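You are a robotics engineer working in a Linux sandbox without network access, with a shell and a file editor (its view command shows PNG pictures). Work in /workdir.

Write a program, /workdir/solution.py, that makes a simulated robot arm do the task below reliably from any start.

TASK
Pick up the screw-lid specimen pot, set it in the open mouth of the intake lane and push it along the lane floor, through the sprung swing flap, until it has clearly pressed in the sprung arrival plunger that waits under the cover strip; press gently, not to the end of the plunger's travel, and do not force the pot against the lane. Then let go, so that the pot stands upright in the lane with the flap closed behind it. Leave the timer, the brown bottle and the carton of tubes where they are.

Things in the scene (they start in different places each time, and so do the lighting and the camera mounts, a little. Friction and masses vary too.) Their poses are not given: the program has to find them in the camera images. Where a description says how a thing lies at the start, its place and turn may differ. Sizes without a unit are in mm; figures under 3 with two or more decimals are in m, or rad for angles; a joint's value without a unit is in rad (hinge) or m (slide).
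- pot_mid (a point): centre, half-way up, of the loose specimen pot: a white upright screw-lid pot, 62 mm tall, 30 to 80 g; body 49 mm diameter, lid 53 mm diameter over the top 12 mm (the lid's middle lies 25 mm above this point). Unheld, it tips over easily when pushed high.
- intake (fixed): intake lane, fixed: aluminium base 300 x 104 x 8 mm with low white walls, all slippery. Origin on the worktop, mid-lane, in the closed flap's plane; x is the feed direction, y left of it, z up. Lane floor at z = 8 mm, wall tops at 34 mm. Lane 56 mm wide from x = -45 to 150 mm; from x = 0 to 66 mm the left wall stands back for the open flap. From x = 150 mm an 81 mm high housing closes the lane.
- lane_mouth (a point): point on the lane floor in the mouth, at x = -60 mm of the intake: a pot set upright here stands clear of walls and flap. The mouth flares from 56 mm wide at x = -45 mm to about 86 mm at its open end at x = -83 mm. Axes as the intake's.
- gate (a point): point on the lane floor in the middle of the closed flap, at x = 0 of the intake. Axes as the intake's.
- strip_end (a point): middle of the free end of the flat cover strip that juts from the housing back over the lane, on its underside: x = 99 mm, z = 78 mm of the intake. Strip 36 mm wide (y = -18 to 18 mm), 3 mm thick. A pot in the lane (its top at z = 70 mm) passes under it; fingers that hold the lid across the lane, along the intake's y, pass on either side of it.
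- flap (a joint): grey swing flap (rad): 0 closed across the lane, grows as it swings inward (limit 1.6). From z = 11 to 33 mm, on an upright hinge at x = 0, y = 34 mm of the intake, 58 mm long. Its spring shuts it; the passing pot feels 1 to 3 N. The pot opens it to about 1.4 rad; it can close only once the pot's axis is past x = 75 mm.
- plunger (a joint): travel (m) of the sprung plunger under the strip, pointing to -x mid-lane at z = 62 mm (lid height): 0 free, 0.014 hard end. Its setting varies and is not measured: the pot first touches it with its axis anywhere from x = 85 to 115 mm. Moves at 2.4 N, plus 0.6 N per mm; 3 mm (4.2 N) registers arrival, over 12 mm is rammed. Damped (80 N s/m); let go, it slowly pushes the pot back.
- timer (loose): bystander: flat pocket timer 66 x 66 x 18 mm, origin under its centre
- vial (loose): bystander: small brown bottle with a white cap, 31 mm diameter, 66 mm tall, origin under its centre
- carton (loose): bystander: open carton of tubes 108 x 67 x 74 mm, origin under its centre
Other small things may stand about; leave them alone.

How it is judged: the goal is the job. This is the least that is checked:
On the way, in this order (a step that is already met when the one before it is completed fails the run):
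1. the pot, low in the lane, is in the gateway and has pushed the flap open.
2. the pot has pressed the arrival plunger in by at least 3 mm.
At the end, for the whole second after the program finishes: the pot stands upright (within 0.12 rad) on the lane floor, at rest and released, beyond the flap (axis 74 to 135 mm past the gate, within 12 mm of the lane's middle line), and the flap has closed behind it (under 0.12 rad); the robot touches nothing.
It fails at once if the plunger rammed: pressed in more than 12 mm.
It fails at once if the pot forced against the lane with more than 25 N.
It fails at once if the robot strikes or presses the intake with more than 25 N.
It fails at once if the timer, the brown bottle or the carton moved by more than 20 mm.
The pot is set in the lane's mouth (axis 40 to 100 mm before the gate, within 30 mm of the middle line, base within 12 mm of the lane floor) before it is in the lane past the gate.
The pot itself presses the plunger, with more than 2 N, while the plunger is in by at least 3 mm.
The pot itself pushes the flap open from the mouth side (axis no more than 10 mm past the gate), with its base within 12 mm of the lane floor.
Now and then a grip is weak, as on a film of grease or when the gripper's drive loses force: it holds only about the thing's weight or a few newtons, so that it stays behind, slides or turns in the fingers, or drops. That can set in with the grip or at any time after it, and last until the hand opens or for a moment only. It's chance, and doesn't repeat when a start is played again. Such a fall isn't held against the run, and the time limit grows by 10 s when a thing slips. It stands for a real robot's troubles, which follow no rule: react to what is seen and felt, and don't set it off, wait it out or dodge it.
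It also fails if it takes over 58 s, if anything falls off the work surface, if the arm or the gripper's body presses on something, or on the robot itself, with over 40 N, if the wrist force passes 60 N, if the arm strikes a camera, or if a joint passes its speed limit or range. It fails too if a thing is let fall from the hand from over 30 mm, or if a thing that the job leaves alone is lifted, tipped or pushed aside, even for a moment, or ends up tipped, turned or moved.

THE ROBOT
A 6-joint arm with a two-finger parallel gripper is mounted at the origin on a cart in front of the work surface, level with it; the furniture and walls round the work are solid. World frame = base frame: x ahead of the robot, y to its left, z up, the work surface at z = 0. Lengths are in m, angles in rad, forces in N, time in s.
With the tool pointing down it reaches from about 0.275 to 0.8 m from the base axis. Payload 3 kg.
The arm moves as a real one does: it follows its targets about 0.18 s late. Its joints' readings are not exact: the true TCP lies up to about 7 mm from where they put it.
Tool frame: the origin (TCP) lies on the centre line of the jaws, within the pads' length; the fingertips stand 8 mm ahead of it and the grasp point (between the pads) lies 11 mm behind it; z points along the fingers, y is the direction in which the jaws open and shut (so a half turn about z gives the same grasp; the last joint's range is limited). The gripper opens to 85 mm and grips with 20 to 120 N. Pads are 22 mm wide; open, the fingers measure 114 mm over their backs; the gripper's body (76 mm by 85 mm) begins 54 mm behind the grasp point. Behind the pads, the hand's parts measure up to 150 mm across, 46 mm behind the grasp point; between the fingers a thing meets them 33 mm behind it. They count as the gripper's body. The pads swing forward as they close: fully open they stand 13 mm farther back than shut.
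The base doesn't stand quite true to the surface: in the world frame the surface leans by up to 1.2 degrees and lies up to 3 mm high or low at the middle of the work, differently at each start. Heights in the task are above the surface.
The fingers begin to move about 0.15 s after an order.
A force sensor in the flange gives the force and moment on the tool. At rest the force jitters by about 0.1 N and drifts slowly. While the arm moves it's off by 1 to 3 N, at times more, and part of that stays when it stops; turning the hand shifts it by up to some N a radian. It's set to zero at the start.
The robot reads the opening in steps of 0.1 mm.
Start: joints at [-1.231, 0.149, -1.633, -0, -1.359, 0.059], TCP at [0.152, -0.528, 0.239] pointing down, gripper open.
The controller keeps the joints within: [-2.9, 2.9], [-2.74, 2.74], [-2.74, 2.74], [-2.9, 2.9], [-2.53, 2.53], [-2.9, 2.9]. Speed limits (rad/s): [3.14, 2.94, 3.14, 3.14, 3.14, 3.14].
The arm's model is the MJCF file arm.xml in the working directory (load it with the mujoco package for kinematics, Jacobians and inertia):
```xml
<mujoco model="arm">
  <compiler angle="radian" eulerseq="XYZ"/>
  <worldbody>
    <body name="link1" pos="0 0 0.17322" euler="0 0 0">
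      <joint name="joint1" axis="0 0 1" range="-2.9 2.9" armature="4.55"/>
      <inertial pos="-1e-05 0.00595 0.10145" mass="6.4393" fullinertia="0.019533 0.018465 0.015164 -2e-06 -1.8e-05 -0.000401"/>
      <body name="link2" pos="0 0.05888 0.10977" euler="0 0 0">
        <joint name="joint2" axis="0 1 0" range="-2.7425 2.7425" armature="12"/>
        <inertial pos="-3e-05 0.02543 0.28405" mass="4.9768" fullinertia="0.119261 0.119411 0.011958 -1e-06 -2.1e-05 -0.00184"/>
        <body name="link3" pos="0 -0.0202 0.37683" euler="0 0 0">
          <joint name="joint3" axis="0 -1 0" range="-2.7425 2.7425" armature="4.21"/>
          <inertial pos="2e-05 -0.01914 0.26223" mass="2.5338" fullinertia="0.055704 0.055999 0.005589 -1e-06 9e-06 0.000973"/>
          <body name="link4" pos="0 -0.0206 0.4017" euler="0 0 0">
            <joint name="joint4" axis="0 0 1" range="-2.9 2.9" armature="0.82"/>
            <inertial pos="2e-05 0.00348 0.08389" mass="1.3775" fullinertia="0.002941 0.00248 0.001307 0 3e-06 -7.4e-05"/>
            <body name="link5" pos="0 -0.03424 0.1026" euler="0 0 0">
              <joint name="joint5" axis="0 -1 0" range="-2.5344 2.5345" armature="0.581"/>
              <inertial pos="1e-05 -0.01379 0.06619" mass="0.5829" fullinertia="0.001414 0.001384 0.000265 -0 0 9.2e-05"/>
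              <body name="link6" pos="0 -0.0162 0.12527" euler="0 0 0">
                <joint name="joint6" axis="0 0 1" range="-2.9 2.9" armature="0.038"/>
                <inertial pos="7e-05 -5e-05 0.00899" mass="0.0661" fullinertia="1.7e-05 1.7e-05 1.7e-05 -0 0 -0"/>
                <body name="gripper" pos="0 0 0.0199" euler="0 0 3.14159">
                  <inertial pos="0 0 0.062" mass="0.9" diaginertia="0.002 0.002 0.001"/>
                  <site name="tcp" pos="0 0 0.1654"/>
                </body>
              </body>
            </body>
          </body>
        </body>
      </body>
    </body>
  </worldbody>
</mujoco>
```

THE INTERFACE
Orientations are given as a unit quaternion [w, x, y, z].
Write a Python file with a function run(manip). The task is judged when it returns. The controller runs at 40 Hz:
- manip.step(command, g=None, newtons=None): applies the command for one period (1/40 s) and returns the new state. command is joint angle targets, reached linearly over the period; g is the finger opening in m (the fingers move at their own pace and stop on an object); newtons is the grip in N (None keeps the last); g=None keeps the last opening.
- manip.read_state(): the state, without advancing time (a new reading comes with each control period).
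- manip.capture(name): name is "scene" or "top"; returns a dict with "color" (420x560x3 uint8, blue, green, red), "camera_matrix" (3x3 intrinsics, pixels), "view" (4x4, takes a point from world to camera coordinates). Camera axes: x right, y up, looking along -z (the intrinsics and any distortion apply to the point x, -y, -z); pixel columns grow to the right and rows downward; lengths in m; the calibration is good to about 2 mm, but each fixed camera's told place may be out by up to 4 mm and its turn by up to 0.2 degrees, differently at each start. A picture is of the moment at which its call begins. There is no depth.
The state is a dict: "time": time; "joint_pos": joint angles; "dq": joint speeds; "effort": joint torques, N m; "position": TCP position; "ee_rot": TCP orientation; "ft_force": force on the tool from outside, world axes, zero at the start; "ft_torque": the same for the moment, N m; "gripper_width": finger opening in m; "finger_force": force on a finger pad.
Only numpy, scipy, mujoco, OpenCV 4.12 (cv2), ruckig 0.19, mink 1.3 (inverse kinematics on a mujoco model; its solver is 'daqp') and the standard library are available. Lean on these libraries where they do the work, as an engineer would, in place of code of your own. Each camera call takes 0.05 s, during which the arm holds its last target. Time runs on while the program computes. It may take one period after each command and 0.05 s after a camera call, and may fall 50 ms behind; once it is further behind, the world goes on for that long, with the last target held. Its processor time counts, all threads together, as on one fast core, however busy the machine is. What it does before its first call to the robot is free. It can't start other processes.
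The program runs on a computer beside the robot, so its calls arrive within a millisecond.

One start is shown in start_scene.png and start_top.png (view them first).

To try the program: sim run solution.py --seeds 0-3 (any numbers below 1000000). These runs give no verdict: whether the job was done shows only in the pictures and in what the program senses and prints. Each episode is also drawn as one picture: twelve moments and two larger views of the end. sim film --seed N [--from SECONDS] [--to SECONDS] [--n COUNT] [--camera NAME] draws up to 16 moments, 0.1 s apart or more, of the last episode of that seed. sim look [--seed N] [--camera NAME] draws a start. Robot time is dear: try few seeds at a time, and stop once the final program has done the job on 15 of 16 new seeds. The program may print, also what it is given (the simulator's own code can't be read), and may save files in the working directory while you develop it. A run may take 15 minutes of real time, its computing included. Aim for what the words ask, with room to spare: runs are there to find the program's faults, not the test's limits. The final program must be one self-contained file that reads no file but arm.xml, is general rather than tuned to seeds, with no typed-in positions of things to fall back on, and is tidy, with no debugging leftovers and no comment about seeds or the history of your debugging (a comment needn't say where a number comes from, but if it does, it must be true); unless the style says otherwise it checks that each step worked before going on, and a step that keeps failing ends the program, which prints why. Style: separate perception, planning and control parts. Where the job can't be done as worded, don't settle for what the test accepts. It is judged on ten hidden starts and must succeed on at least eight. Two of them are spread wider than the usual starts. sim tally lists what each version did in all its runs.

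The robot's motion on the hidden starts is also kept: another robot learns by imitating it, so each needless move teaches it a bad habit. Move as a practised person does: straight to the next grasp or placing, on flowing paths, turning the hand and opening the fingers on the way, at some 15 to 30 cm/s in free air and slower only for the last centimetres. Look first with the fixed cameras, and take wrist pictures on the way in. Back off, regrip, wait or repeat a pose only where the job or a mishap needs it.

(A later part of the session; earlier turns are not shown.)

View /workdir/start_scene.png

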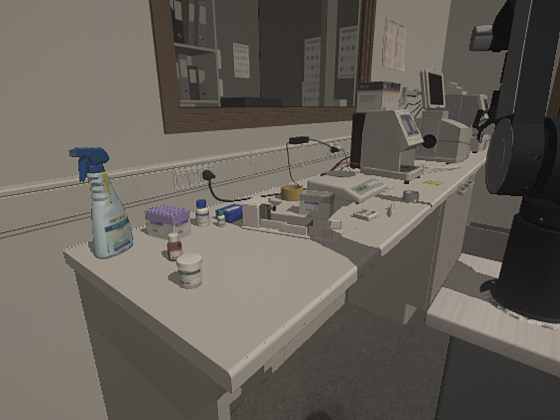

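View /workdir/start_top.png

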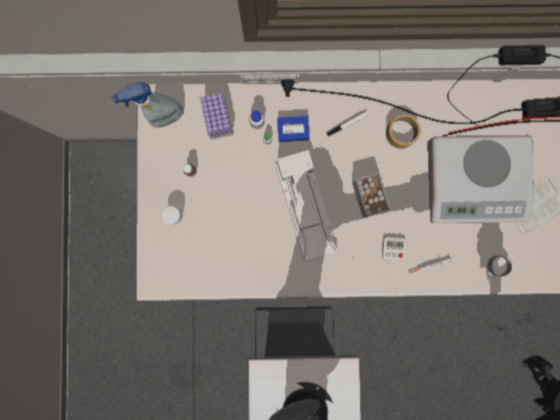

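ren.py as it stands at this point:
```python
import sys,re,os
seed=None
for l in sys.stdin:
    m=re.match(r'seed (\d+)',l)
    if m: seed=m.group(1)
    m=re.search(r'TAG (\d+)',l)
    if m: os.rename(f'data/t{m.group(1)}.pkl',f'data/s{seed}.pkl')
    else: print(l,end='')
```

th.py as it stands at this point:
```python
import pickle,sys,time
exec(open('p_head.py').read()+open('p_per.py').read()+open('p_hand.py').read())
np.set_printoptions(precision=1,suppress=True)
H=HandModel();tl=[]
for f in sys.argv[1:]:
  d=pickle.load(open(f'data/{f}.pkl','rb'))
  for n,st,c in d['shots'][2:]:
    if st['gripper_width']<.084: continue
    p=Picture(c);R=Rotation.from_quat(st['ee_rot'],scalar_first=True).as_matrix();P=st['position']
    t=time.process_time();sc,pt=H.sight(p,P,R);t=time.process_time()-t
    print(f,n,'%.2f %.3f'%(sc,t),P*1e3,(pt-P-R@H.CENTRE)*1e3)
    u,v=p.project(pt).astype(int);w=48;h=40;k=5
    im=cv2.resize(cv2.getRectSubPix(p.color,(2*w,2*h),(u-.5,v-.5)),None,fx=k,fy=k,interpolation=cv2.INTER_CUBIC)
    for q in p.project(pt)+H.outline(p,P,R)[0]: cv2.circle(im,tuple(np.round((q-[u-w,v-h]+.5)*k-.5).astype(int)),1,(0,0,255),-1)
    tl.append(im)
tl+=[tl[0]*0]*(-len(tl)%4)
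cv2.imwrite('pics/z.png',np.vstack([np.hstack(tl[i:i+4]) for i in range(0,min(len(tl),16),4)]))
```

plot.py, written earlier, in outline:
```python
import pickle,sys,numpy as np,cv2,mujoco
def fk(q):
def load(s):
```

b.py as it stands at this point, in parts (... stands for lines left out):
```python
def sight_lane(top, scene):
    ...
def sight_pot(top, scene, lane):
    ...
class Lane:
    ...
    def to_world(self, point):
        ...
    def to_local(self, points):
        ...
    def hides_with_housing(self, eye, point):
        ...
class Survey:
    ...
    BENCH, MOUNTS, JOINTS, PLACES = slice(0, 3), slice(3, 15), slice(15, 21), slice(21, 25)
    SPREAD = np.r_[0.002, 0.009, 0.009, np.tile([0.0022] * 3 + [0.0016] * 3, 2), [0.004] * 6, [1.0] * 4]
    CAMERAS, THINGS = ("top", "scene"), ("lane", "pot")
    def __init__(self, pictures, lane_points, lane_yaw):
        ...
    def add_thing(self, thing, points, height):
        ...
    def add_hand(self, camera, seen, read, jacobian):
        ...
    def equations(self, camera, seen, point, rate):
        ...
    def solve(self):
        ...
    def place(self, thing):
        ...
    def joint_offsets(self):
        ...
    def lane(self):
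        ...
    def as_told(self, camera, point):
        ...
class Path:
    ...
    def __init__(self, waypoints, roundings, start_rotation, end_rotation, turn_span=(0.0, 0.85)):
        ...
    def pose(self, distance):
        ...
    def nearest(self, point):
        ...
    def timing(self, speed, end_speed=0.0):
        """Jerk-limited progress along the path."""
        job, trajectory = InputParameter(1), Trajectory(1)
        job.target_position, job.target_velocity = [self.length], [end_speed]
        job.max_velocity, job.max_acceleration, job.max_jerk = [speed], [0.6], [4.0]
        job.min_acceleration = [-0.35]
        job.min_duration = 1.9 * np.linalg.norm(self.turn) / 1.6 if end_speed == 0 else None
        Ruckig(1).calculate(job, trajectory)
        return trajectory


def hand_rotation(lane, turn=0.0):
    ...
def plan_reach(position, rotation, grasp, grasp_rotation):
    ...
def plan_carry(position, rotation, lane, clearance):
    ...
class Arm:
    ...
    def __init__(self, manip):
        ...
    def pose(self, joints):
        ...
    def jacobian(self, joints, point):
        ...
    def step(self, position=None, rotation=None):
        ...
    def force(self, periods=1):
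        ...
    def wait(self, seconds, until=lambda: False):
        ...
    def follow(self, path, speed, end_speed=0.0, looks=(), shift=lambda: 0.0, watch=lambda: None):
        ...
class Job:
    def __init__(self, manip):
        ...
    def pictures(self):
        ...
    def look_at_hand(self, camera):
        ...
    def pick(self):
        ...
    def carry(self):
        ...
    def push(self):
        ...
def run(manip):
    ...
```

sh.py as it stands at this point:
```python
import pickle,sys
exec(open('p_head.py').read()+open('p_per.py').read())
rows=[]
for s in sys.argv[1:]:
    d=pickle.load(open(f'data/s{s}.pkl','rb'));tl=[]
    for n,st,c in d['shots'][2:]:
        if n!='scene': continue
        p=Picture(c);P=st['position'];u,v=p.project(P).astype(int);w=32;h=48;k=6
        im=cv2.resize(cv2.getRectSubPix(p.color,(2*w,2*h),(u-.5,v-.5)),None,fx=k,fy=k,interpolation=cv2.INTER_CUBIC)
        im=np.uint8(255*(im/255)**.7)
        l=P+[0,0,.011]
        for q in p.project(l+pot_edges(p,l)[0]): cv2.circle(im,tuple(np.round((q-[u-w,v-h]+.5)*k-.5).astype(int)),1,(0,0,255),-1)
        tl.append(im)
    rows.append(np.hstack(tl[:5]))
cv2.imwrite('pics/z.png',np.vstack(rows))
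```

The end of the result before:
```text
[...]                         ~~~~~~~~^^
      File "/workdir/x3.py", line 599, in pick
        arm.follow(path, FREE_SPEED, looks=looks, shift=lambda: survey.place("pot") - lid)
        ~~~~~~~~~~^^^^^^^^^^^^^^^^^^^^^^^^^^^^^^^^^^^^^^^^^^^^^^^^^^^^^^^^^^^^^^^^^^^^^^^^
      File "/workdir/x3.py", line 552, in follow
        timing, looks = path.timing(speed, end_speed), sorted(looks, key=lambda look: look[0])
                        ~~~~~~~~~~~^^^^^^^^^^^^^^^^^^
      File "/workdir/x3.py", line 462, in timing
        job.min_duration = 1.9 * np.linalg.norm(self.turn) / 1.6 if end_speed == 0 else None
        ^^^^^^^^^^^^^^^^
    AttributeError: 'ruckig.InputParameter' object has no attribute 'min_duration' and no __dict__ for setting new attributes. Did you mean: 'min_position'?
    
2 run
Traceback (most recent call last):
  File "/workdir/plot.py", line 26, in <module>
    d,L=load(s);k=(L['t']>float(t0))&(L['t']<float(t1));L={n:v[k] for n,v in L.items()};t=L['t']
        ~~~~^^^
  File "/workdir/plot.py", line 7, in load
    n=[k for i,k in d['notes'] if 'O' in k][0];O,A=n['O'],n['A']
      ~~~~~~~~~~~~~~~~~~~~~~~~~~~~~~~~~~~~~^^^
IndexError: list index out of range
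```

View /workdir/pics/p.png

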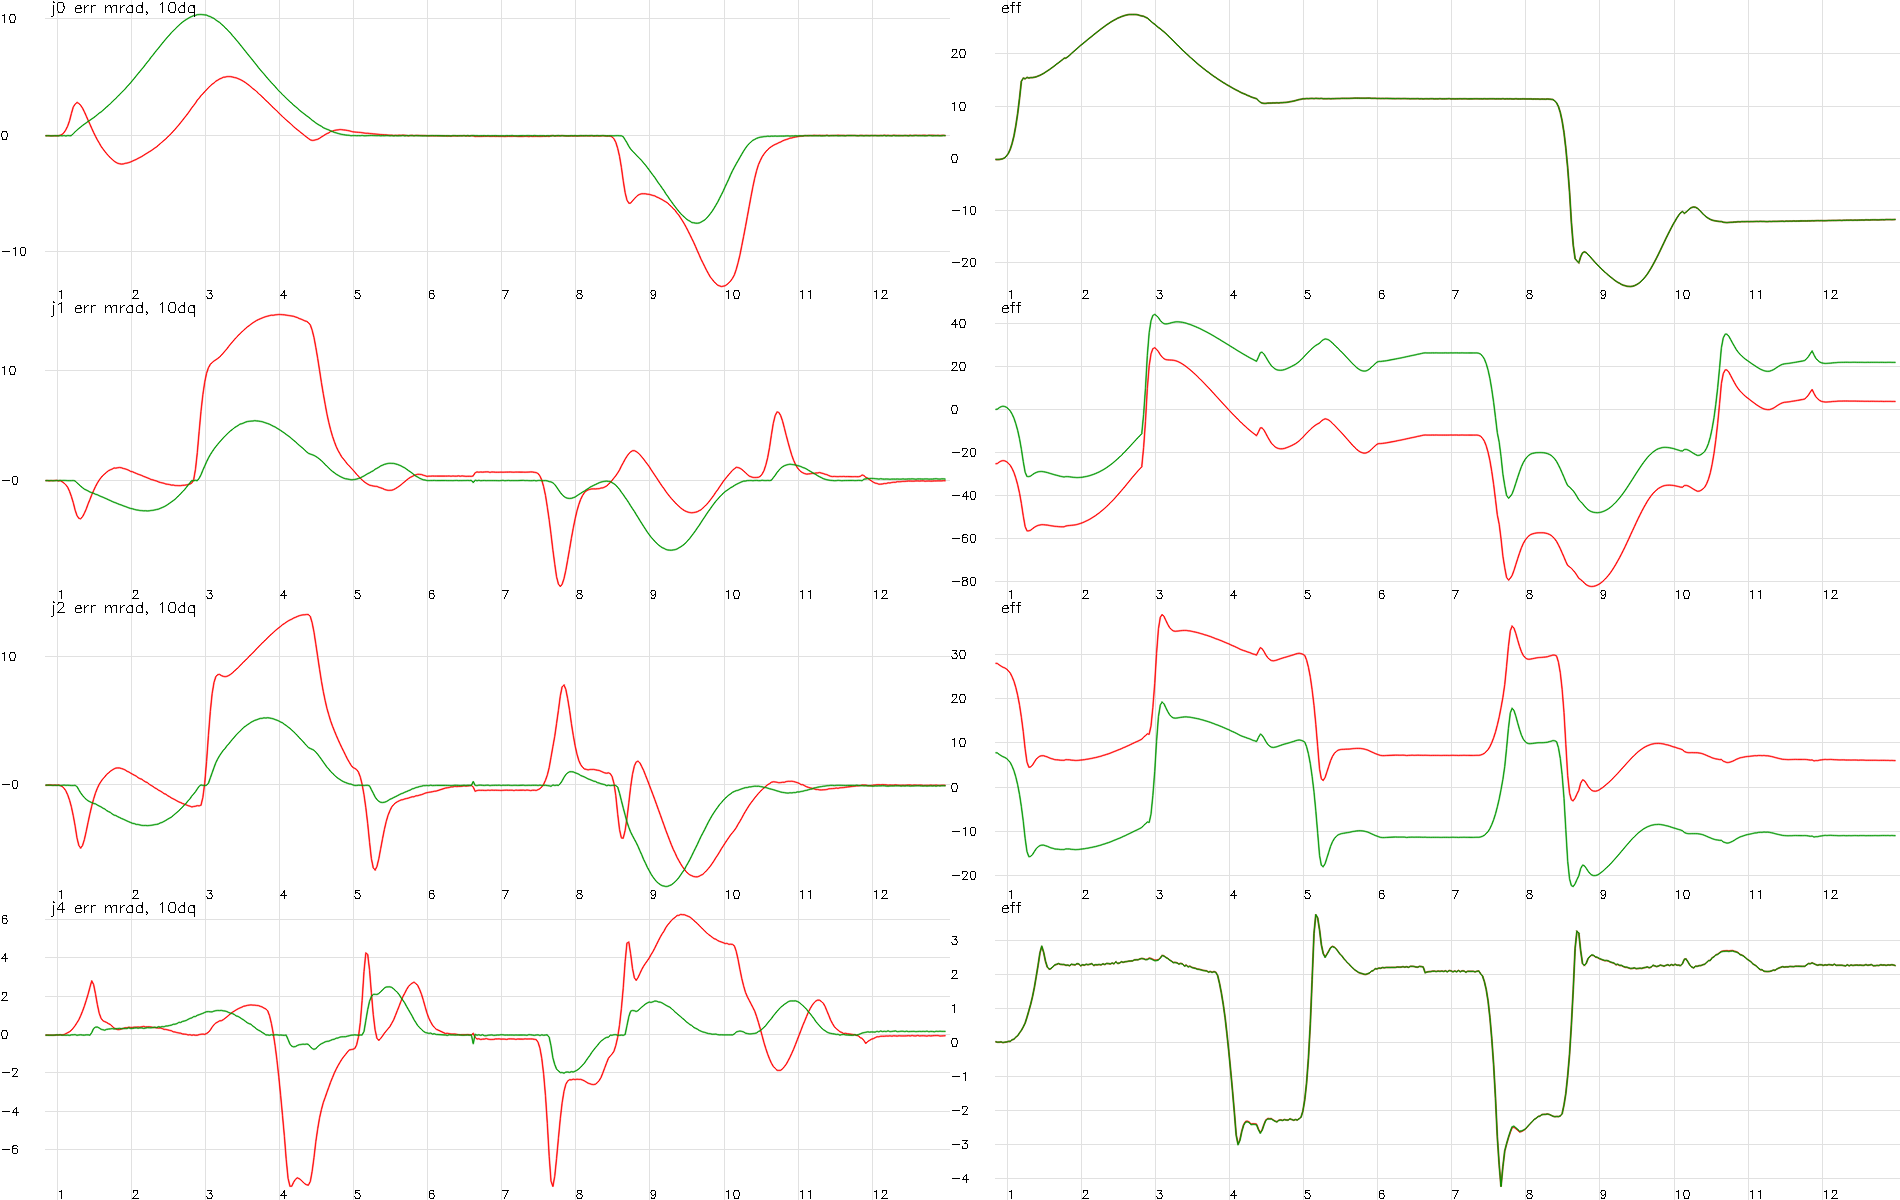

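```bash
cd /workdir; python -c "
import ruckig;print([a for a in dir(ruckig.InputParameter) if 'dur' in a])"; sed -i 's/job.min_duration/job.minimum_duration/' b.py; cat > dry.py <<'E'
import sys,pickle,numpy as np
d=pickle.load(open(f'data/s{sys.argv[2]}.pkl','rb'))
class M:
    q=np.array([-1.231,0.149,-1.633,0,-1.359,0.059]);t=0;w=.0854;n=20
    def read_state(s): return dict(time=s.t,joint_pos=s.q.copy(),dq=s.q*0,ft_force=np.zeros(3),ft_torque=np.zeros(3),gripper_width=s.w,finger_force=s.n*(s.w<.052))
    def step(s,c,g=None,newtons=None):
        s.q=s.q+.15*(c-s.q);s.t+=.025;s.w=max(.0505,s.w+np.clip(g-s.w,-.0035,.0035));s.n=newtons;return s.read_state()
    def capture(s,n): return d[n]
import importlib.util
sp=importlib.util.spec_from_file_location('m',sys.argv[1]);m=importlib.util.module_from_spec(sp);sys.modules['m']=m;sp.loader.exec_module(m);m.note=lambda **k:0
r=M();m.run(r);print('t',r.t)
E
cat a.py b.py > x.py; python dry.py x.py 2 && cat a.py b.py dbg.py > x3.py && sim run x3.py --seeds 0-1 | python ren.py; python plot.py 0:7:22 1:7:22
```

View /workdir/pics/p.png

```text
pot score 0.8774076700210571
top 0.06 [451.  83. 207.] [26.8 24.1  0.1]
scene 0.03 [456. 127. 203.] [-18.7  -9.2 -17.5]
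top 0.00 [472. 268. 187.] [18.7 17.8  3.1]
scene 0.06 [477. 310. 179.] [12.9  7.4 17. ]
slope [-0.0017 -0.0016  0.0051] dq [-0. -0.  0.  0. -0. -0.]
t 22.049999999999816
seed 0: ran (17.7 s, 0.68 s of it while the program computed)
  peaks (forces smoothed over 0.04 s; joint_speed as a share of its limit): {'wrist_N': 23.98, 'joint_speed': 0.21}
  printed:
    pot score 1.1859927475452423
    top 0.30 [426. -81. 229.] [ 0.5  2.7 -0.4]
    scene 0.33 [443. -34. 224.] [-1.9 -1.1  0.6]
    top 0.34 [529. 264. 192.] [2.6 6.6 1.2]
    scene 0.34 [541. 313. 187.] [-0.9 -1.4  0.6]
    slope [-0.0003  0.0003  0.0083] dq [ 0.3 -1.8  2.4 -1.   0.4  0. ]
    landed [-66.9   0.2  53.5]
    touch [87.2 -0.2 52.9]
seed 1: ran (15.79 s, 0.24 s of it while the program computed)
  peaks (forces smoothed over 0.04 s; joint_speed as a share of its limit): {'wrist_N': 27.83, 'joint_speed': 0.22}
  printed:
    pot score 1.0800387561321259
    top 0.22 [431.   8. 206.] [ 1.9 15.9 -1. ]
    scene 0.31 [440.  56. 200.] [2.5 1.3 0.2]
    top 0.43 [450. 126. 188.] [-4.5 10.4  0.7]
    scene 0.32 [457. 174. 181.] [1.7 1.1 0.5]
    slope [-0.0023 -0.     -0.    ] dq [11.  -2.3 -0.2  6.9 -1.3  0. ]
    landed [-73.2  -1.2  55.2]
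seed 0 drawn, picture: /workdir/pics/film_19_0.png
seed 1 drawn, picture: /workdir/pics/film_19_1.png
2 run
Traceback (most recent call last):
  File "<string>", line 2, in <module>
    import ruckig;print([a for a in dir(ruckig.InputParameter) if 'dur' in a])
    ^^^^^^^^^^^^^
ImportError: libstdc++.so.6: cannot open shared object file: No such file or directory
```

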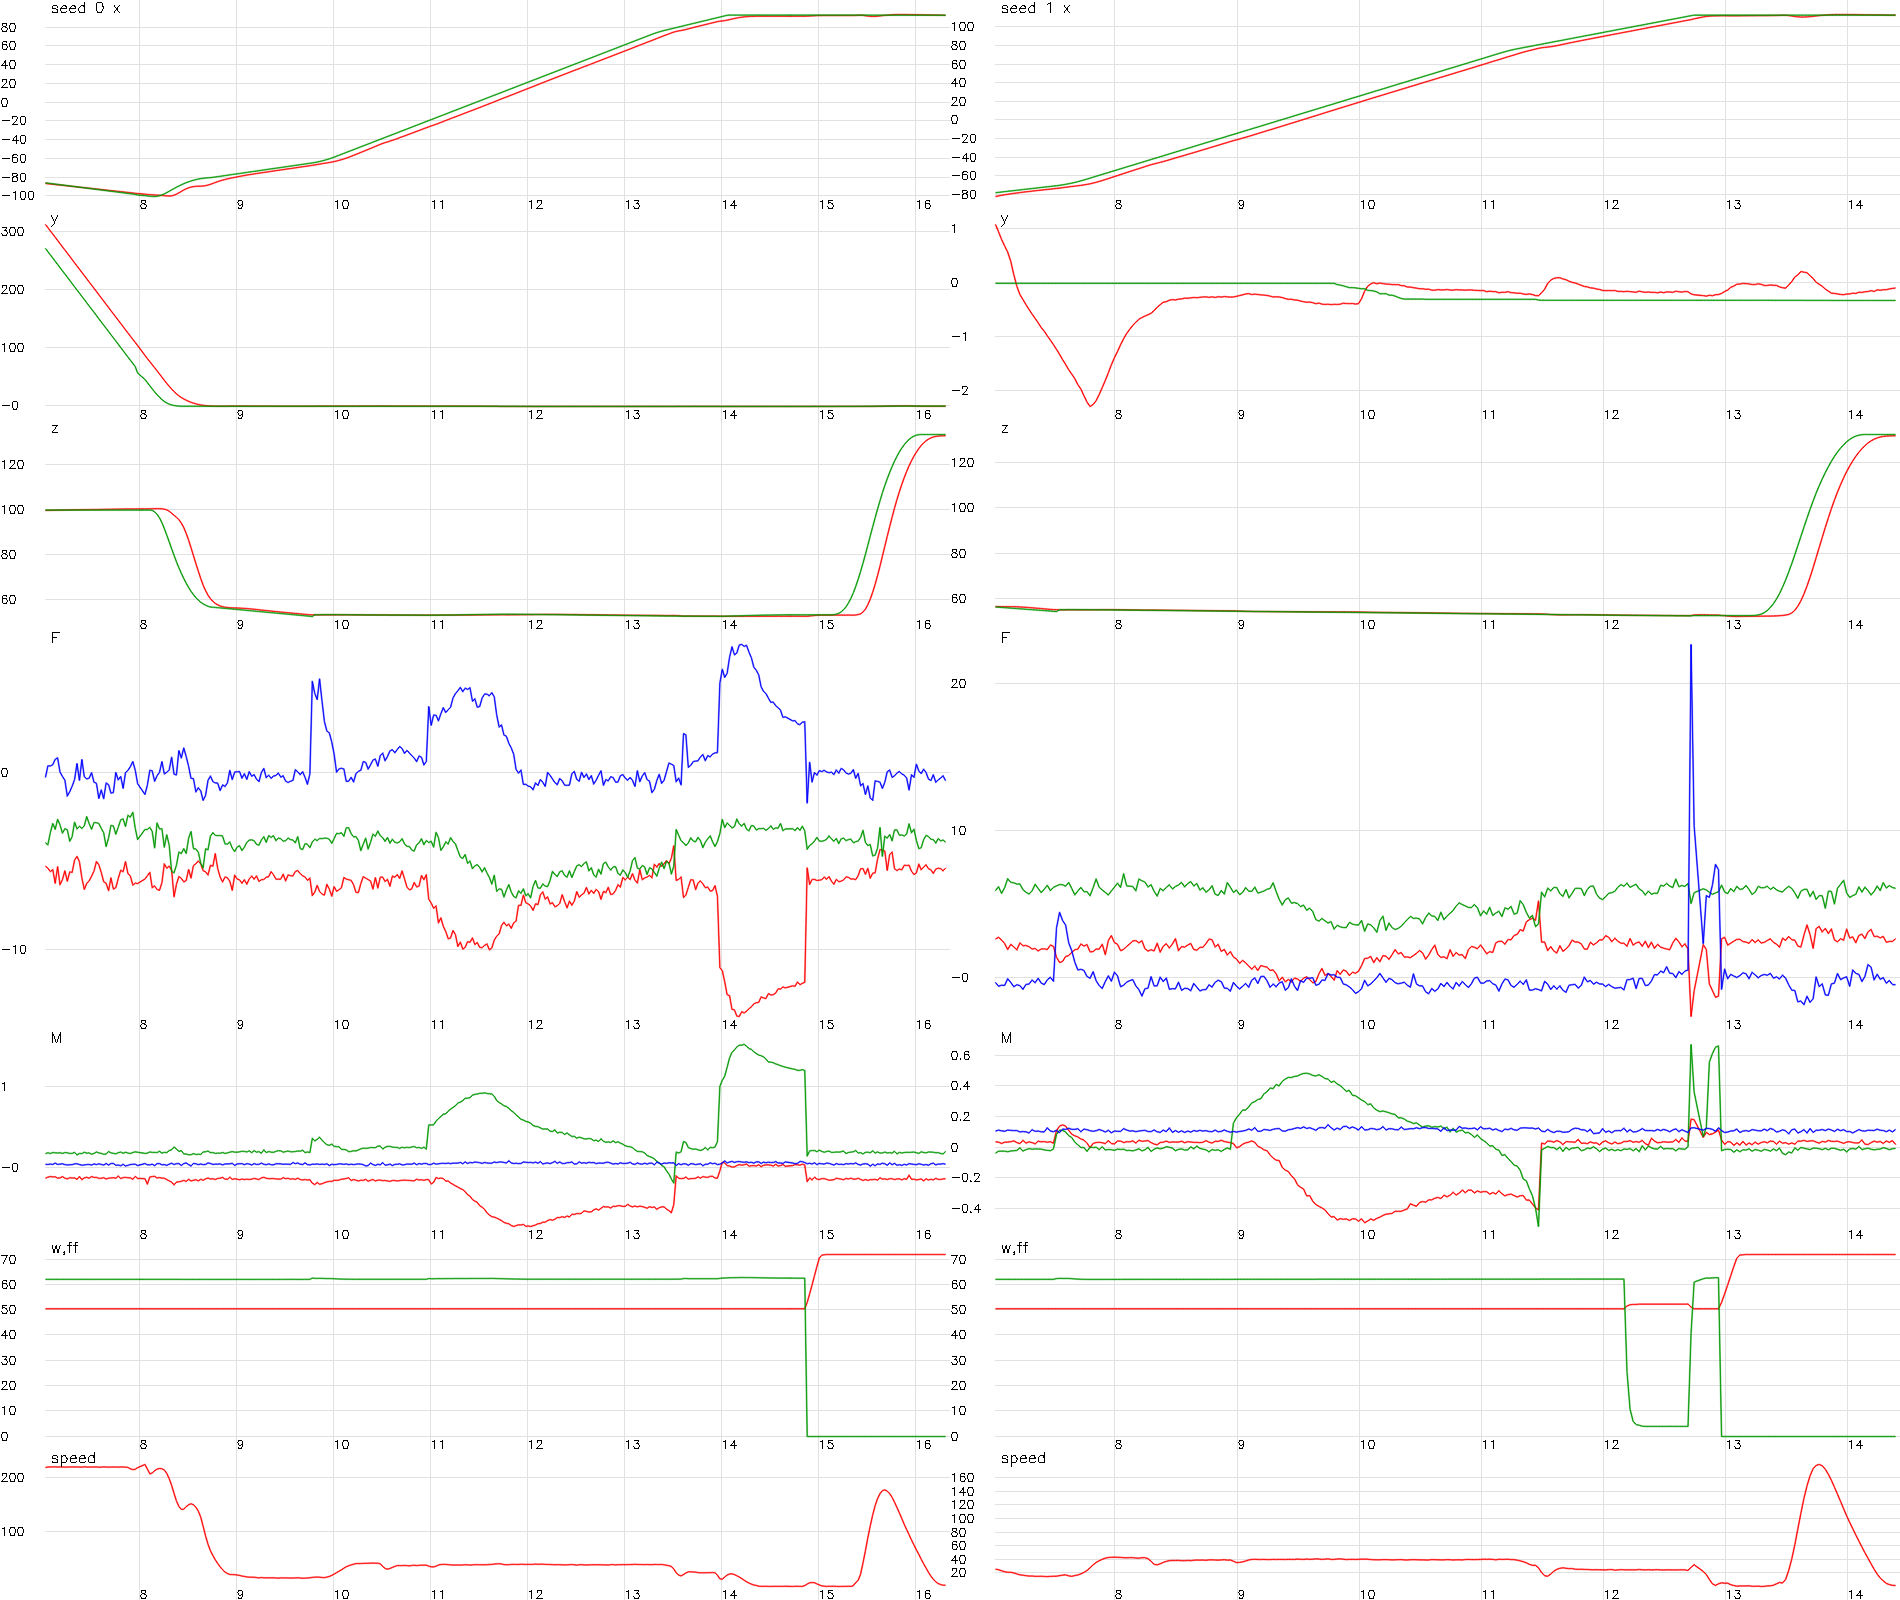

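```bash
cd /workdir; sed -i "s/^exec.*/exec(open('a.py').read())/" th.py sh.py; python th.py s0 s1 >/dev/null; cp pics/z.png pics/z2.png; python - <<'E'
import pickle
exec(open('a.py').read())
rows=[]
for s in (0,1):
    d=pickle.load(open(f'data/s{s}.pkl','rb'));tl=[]
    n=[k for i,k in d['notes'] if 'O' in k][0]
    for i,(nm,st,c) in enumerate([x for x in d['shots'][6:] if x[0]=='scene']):
        p=Picture(c);P=st['position'] if i==0 else n['O']+n['A']@[.06,0,.05];u,v=p.project(P).astype(int);w=45;h=40;k=7
        im=cv2.resize(cv2.getRectSubPix(p.color,(2*w,2*h),(u-.5,v-.5)),None,fx=k,fy=k,interpolation=cv2.INTER_CUBIC)
        tl.append(np.uint8(255*(im/255)**.7))
    rows.append(np.hstack(tl))
cv2.imwrite('pics/z.png',np.vstack(rows))
from plot import *
np.set_printoptions(precision=2,suppress=True,linewidth=200)
d,L=load(0)
for i in range(len(L['t'])):
    if 5.0<L['t'][i]<6.2: print('%.3f'%L['t'][i],L['c'][i],L['p'][i],L['f'][i],L['m'][i],'%.1f %.1f'%(L['w'][i],L['ff'][i]))
E
```

View /workdir/pics/z2.png

View /workdir/pics/z.png

```text
5.025 [-73.4  471.19  51.07] [-73.55 470.51  71.11] [-5.3  -3.81 -0.26] [-0.12  0.18  0.04] 85.0 0.0
5.050 [-73.4  471.18  49.57] [-73.27 471.02  68.16] [-5.59 -4.08 -0.18] [-0.14  0.19  0.04] 85.0 0.0
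5.075 [-73.39 471.17  48.28] [-72.98 471.46  65.45] [-5.39 -4.38 -0.8 ] [-0.15  0.18  0.04] 85.0 0.0
5.100 [-73.39 471.16  47.21] [-72.69 471.86  62.98] [-6.43 -3.93 -0.74] [-0.14  0.21  0.06] 85.0 0.0
5.125 [-73.39 471.15  46.36] [-72.45 472.21  60.7 ] [-6.7  -4.29 -0.56] [-0.13  0.18  0.05] 85.0 0.0
5.150 [-73.39 471.14  45.73] [-72.21 472.52  58.65] [-6.66 -4.56 -0.73] [-0.14  0.19  0.05] 85.0 0.0
5.175 [-73.39 471.14  45.32] [-72.02 472.82  56.83] [-5.71 -4.97 -0.25] [-0.13  0.19  0.04] 85.0 0.0
5.200 [-73.39 471.14  45.1 ] [-71.86 473.08  55.18] [-5.45 -4.34 -0.33] [-0.11  0.19  0.05] 85.0 0.0
5.225 [-73.39 471.14  45.02] [-71.79 473.2   53.67] [-4.78 -3.91  0.36] [-0.09  0.17  0.03] 85.0 0.0
5.250 [-73.39 471.14  45.  ] [-71.84 473.15  52.23] [-5.29 -4.71  0.34] [-0.13  0.18  0.04] 85.0 0.0
5.275 [-73.39 471.14  45.  ] [-71.97 473.01  50.93] [-5.4  -4.18 -0.01] [-0.13  0.18  0.04] 85.0 0.0
5.300 [-73.39 471.14  45.  ] [-72.15 472.79  49.76] [-5.07 -3.62 -0.38] [-0.11  0.19  0.04] 85.0 0.0
5.325 [-73.39 471.14  45.  ] [-72.33 472.53  48.78] [-5.56 -3.61 -0.66] [-0.13  0.19  0.05] 85.0 0.0
5.350 [-73.39 471.14  45.  ] [-72.53 472.31  47.99] [-5.57 -3.39  0.53] [-0.12  0.2   0.05] 85.0 0.0
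5.375 [-73.39 471.14  45.  ] [-72.68 472.11  47.38] [-5.77 -3.43  0.17] [-0.14  0.2   0.04] 85.0 0.0
5.400 [-73.39 471.14  45.  ] [-72.81 471.96  46.94] [-5.93 -3.43 -0.32] [-0.13  0.18  0.04] 85.0 0.0
5.425 [-73.39 471.14  45.  ] [-72.89 471.87  46.63] [-5.66 -3.8   0.14] [-0.14  0.18  0.05] 85.0 0.0
5.450 [-73.39 471.14  45.  ] [-72.95 471.79  46.41] [-5.59 -3.82  0.27] [-0.14  0.18  0.03] 82.7 0.0
5.475 [-73.39 471.14  45.  ] [-72.99 471.76  46.27] [-5.61 -3.8   0.36] [-0.13  0.19  0.04] 79.4 0.0
5.500 [-73.39 471.14  45.  ] [-73.02 471.72  46.14] [-5.69 -3.94  0.08] [-0.13  0.19  0.04] 76.1 0.0
5.525 [-73.39 471.14  45.  ] [-73.04 471.7   46.06] [-5.45 -3.98  0.37] [-0.13  0.19  0.04] 72.8 0.0
5.550 [-73.39 471.14  45.  ] [-73.06 471.69  46.  ] [-5.4  -3.79  0.67] [-0.13  0.18  0.05] 69.3 0.0
5.575 [-73.39 471.14  45.  ] [-73.08 471.66  45.92] [-5.46 -3.68  0.12] [-0.13  0.19  0.03] 65.8 0.0
5.600 [-73.39 471.14  45.  ] [-73.12 471.63  45.86] [-5.61 -4.01  0.25] [-0.12  0.19  0.05] 62.2 0.0
5.625 [-73.39 471.14  45.  ] [-73.13 471.58  45.77] [-5.7  -3.56  0.35] [-0.12  0.18  0.03] 58.6 0.0
5.650 [-73.39 471.14  45.  ] [-73.19 471.56  45.7 ] [-5.78 -3.7   0.51] [-0.13  0.18  0.05] 54.9 0.0
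5.675 [-73.39 471.14  45.  ] [-73.15 471.57  45.76] [-6.19 -5.15 10.47] [-0.31  0.44  0.04] 51.9 20.4
5.700 [-73.39 471.14  45.01] [-73.04 471.74  46.  ] [-6.42 -2.73 30.22] [0.06 0.36 0.03] 50.7 61.6
5.725 [-73.39 471.14  45.09] [-73.03 471.74  45.99] [-6.59 -3.39 24.83] [-0.05  0.43  0.04] 50.7 60.2
5.750 [-73.39 471.14  45.28] [-73.02 471.73  45.99] [-6.43 -3.45 24.01] [-0.06  0.37  0.03] 50.7 60.3
5.775 [-73.39 471.14  45.67] [-73.04 471.73  45.98] [-6.45 -3.39 24.35] [-0.05  0.4   0.04] 50.7 60.3
5.800 [-73.39 471.14  46.3 ] [-73.04 471.74  45.99] [-6.6  -3.33 23.93] [-0.04  0.39  0.03] 50.7 60.3
5.825 [-73.39 471.14  47.25] [-73.04 471.73  45.99] [-6.5  -3.45 23.99] [-0.06  0.4   0.04] 50.7 60.3
5.850 [-73.39 471.14  48.56] [-73.04 471.74  45.98] [-6.51 -3.44 24.03] [-0.06  0.39  0.04] 50.7 60.3
5.875 [-73.39 471.14  50.25] [-73.04 471.74  45.98] [-6.52 -3.54 24.14] [-0.04  0.39  0.04] 50.7 60.3
5.900 [-73.39 471.14  52.31] [-73.03 471.73  46.  ] [-6.54 -3.36 24.13] [-0.06  0.4   0.04] 50.7 60.3
5.925 [-73.39 471.14  54.75] [-73.03 471.73  45.99] [-6.44 -3.27 24.1 ] [-0.04  0.39  0.03] 50.7 60.3
5.950 [-73.39 471.14  57.56] [-73.04 471.73  45.99] [-6.43 -3.4  24.02] [-0.04  0.4   0.04] 50.7 60.3
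5.975 [-73.39 471.13  60.75] [-73.03 471.73  45.98] [-6.6  -3.33 24.15] [-0.06  0.4   0.04] 50.7 60.3
6.000 [-73.39 471.01  64.31] [-73.04 471.73  46.03] [-5.38 -2.43 18.31] [0.1  0.26 0.03] 50.7 59.8
6.025 [-73.41 470.66  68.23] [-73.19 471.53  46.14] [-4.91 -2.64  3.3 ] [0.03 0.1  0.05] 50.6 61.6
6.050 [-73.46 469.97  72.49] [-73.55 471.05  46.49] [-5.43 -3.73 -1.3 ] [-0.12  0.18  0.03] 50.6 62.2
6.075 [-73.53 468.79  77.  ] [-74.09 470.35  47.29] [-5.45 -2.79 -0.65] [-0.1   0.18  0.04] 50.6 62.2
6.100 [-73.64 466.99  81.61] [-74.76 469.47  48.55] [-5.42 -3.02 -1.7 ] [-0.12  0.17  0.04] 50.6 62.2
6.125 [-73.79 464.41  86.09] [-75.45 468.59  50.53] [-5.63 -3.37 -1.53] [-0.13  0.18  0.06] 50.6 62.2
6.150 [-74.   460.97  90.17] [-76.07 467.77  53.25] [-5.89 -3.64 -1.64] [-0.14  0.19  0.03] 50.6 62.2
6.175 [-74.26 456.74  93.6 ] [-76.57 467.14  56.79] [-6.05 -4.3  -0.77] [-0.13  0.18  0.04] 50.6 62.2
```

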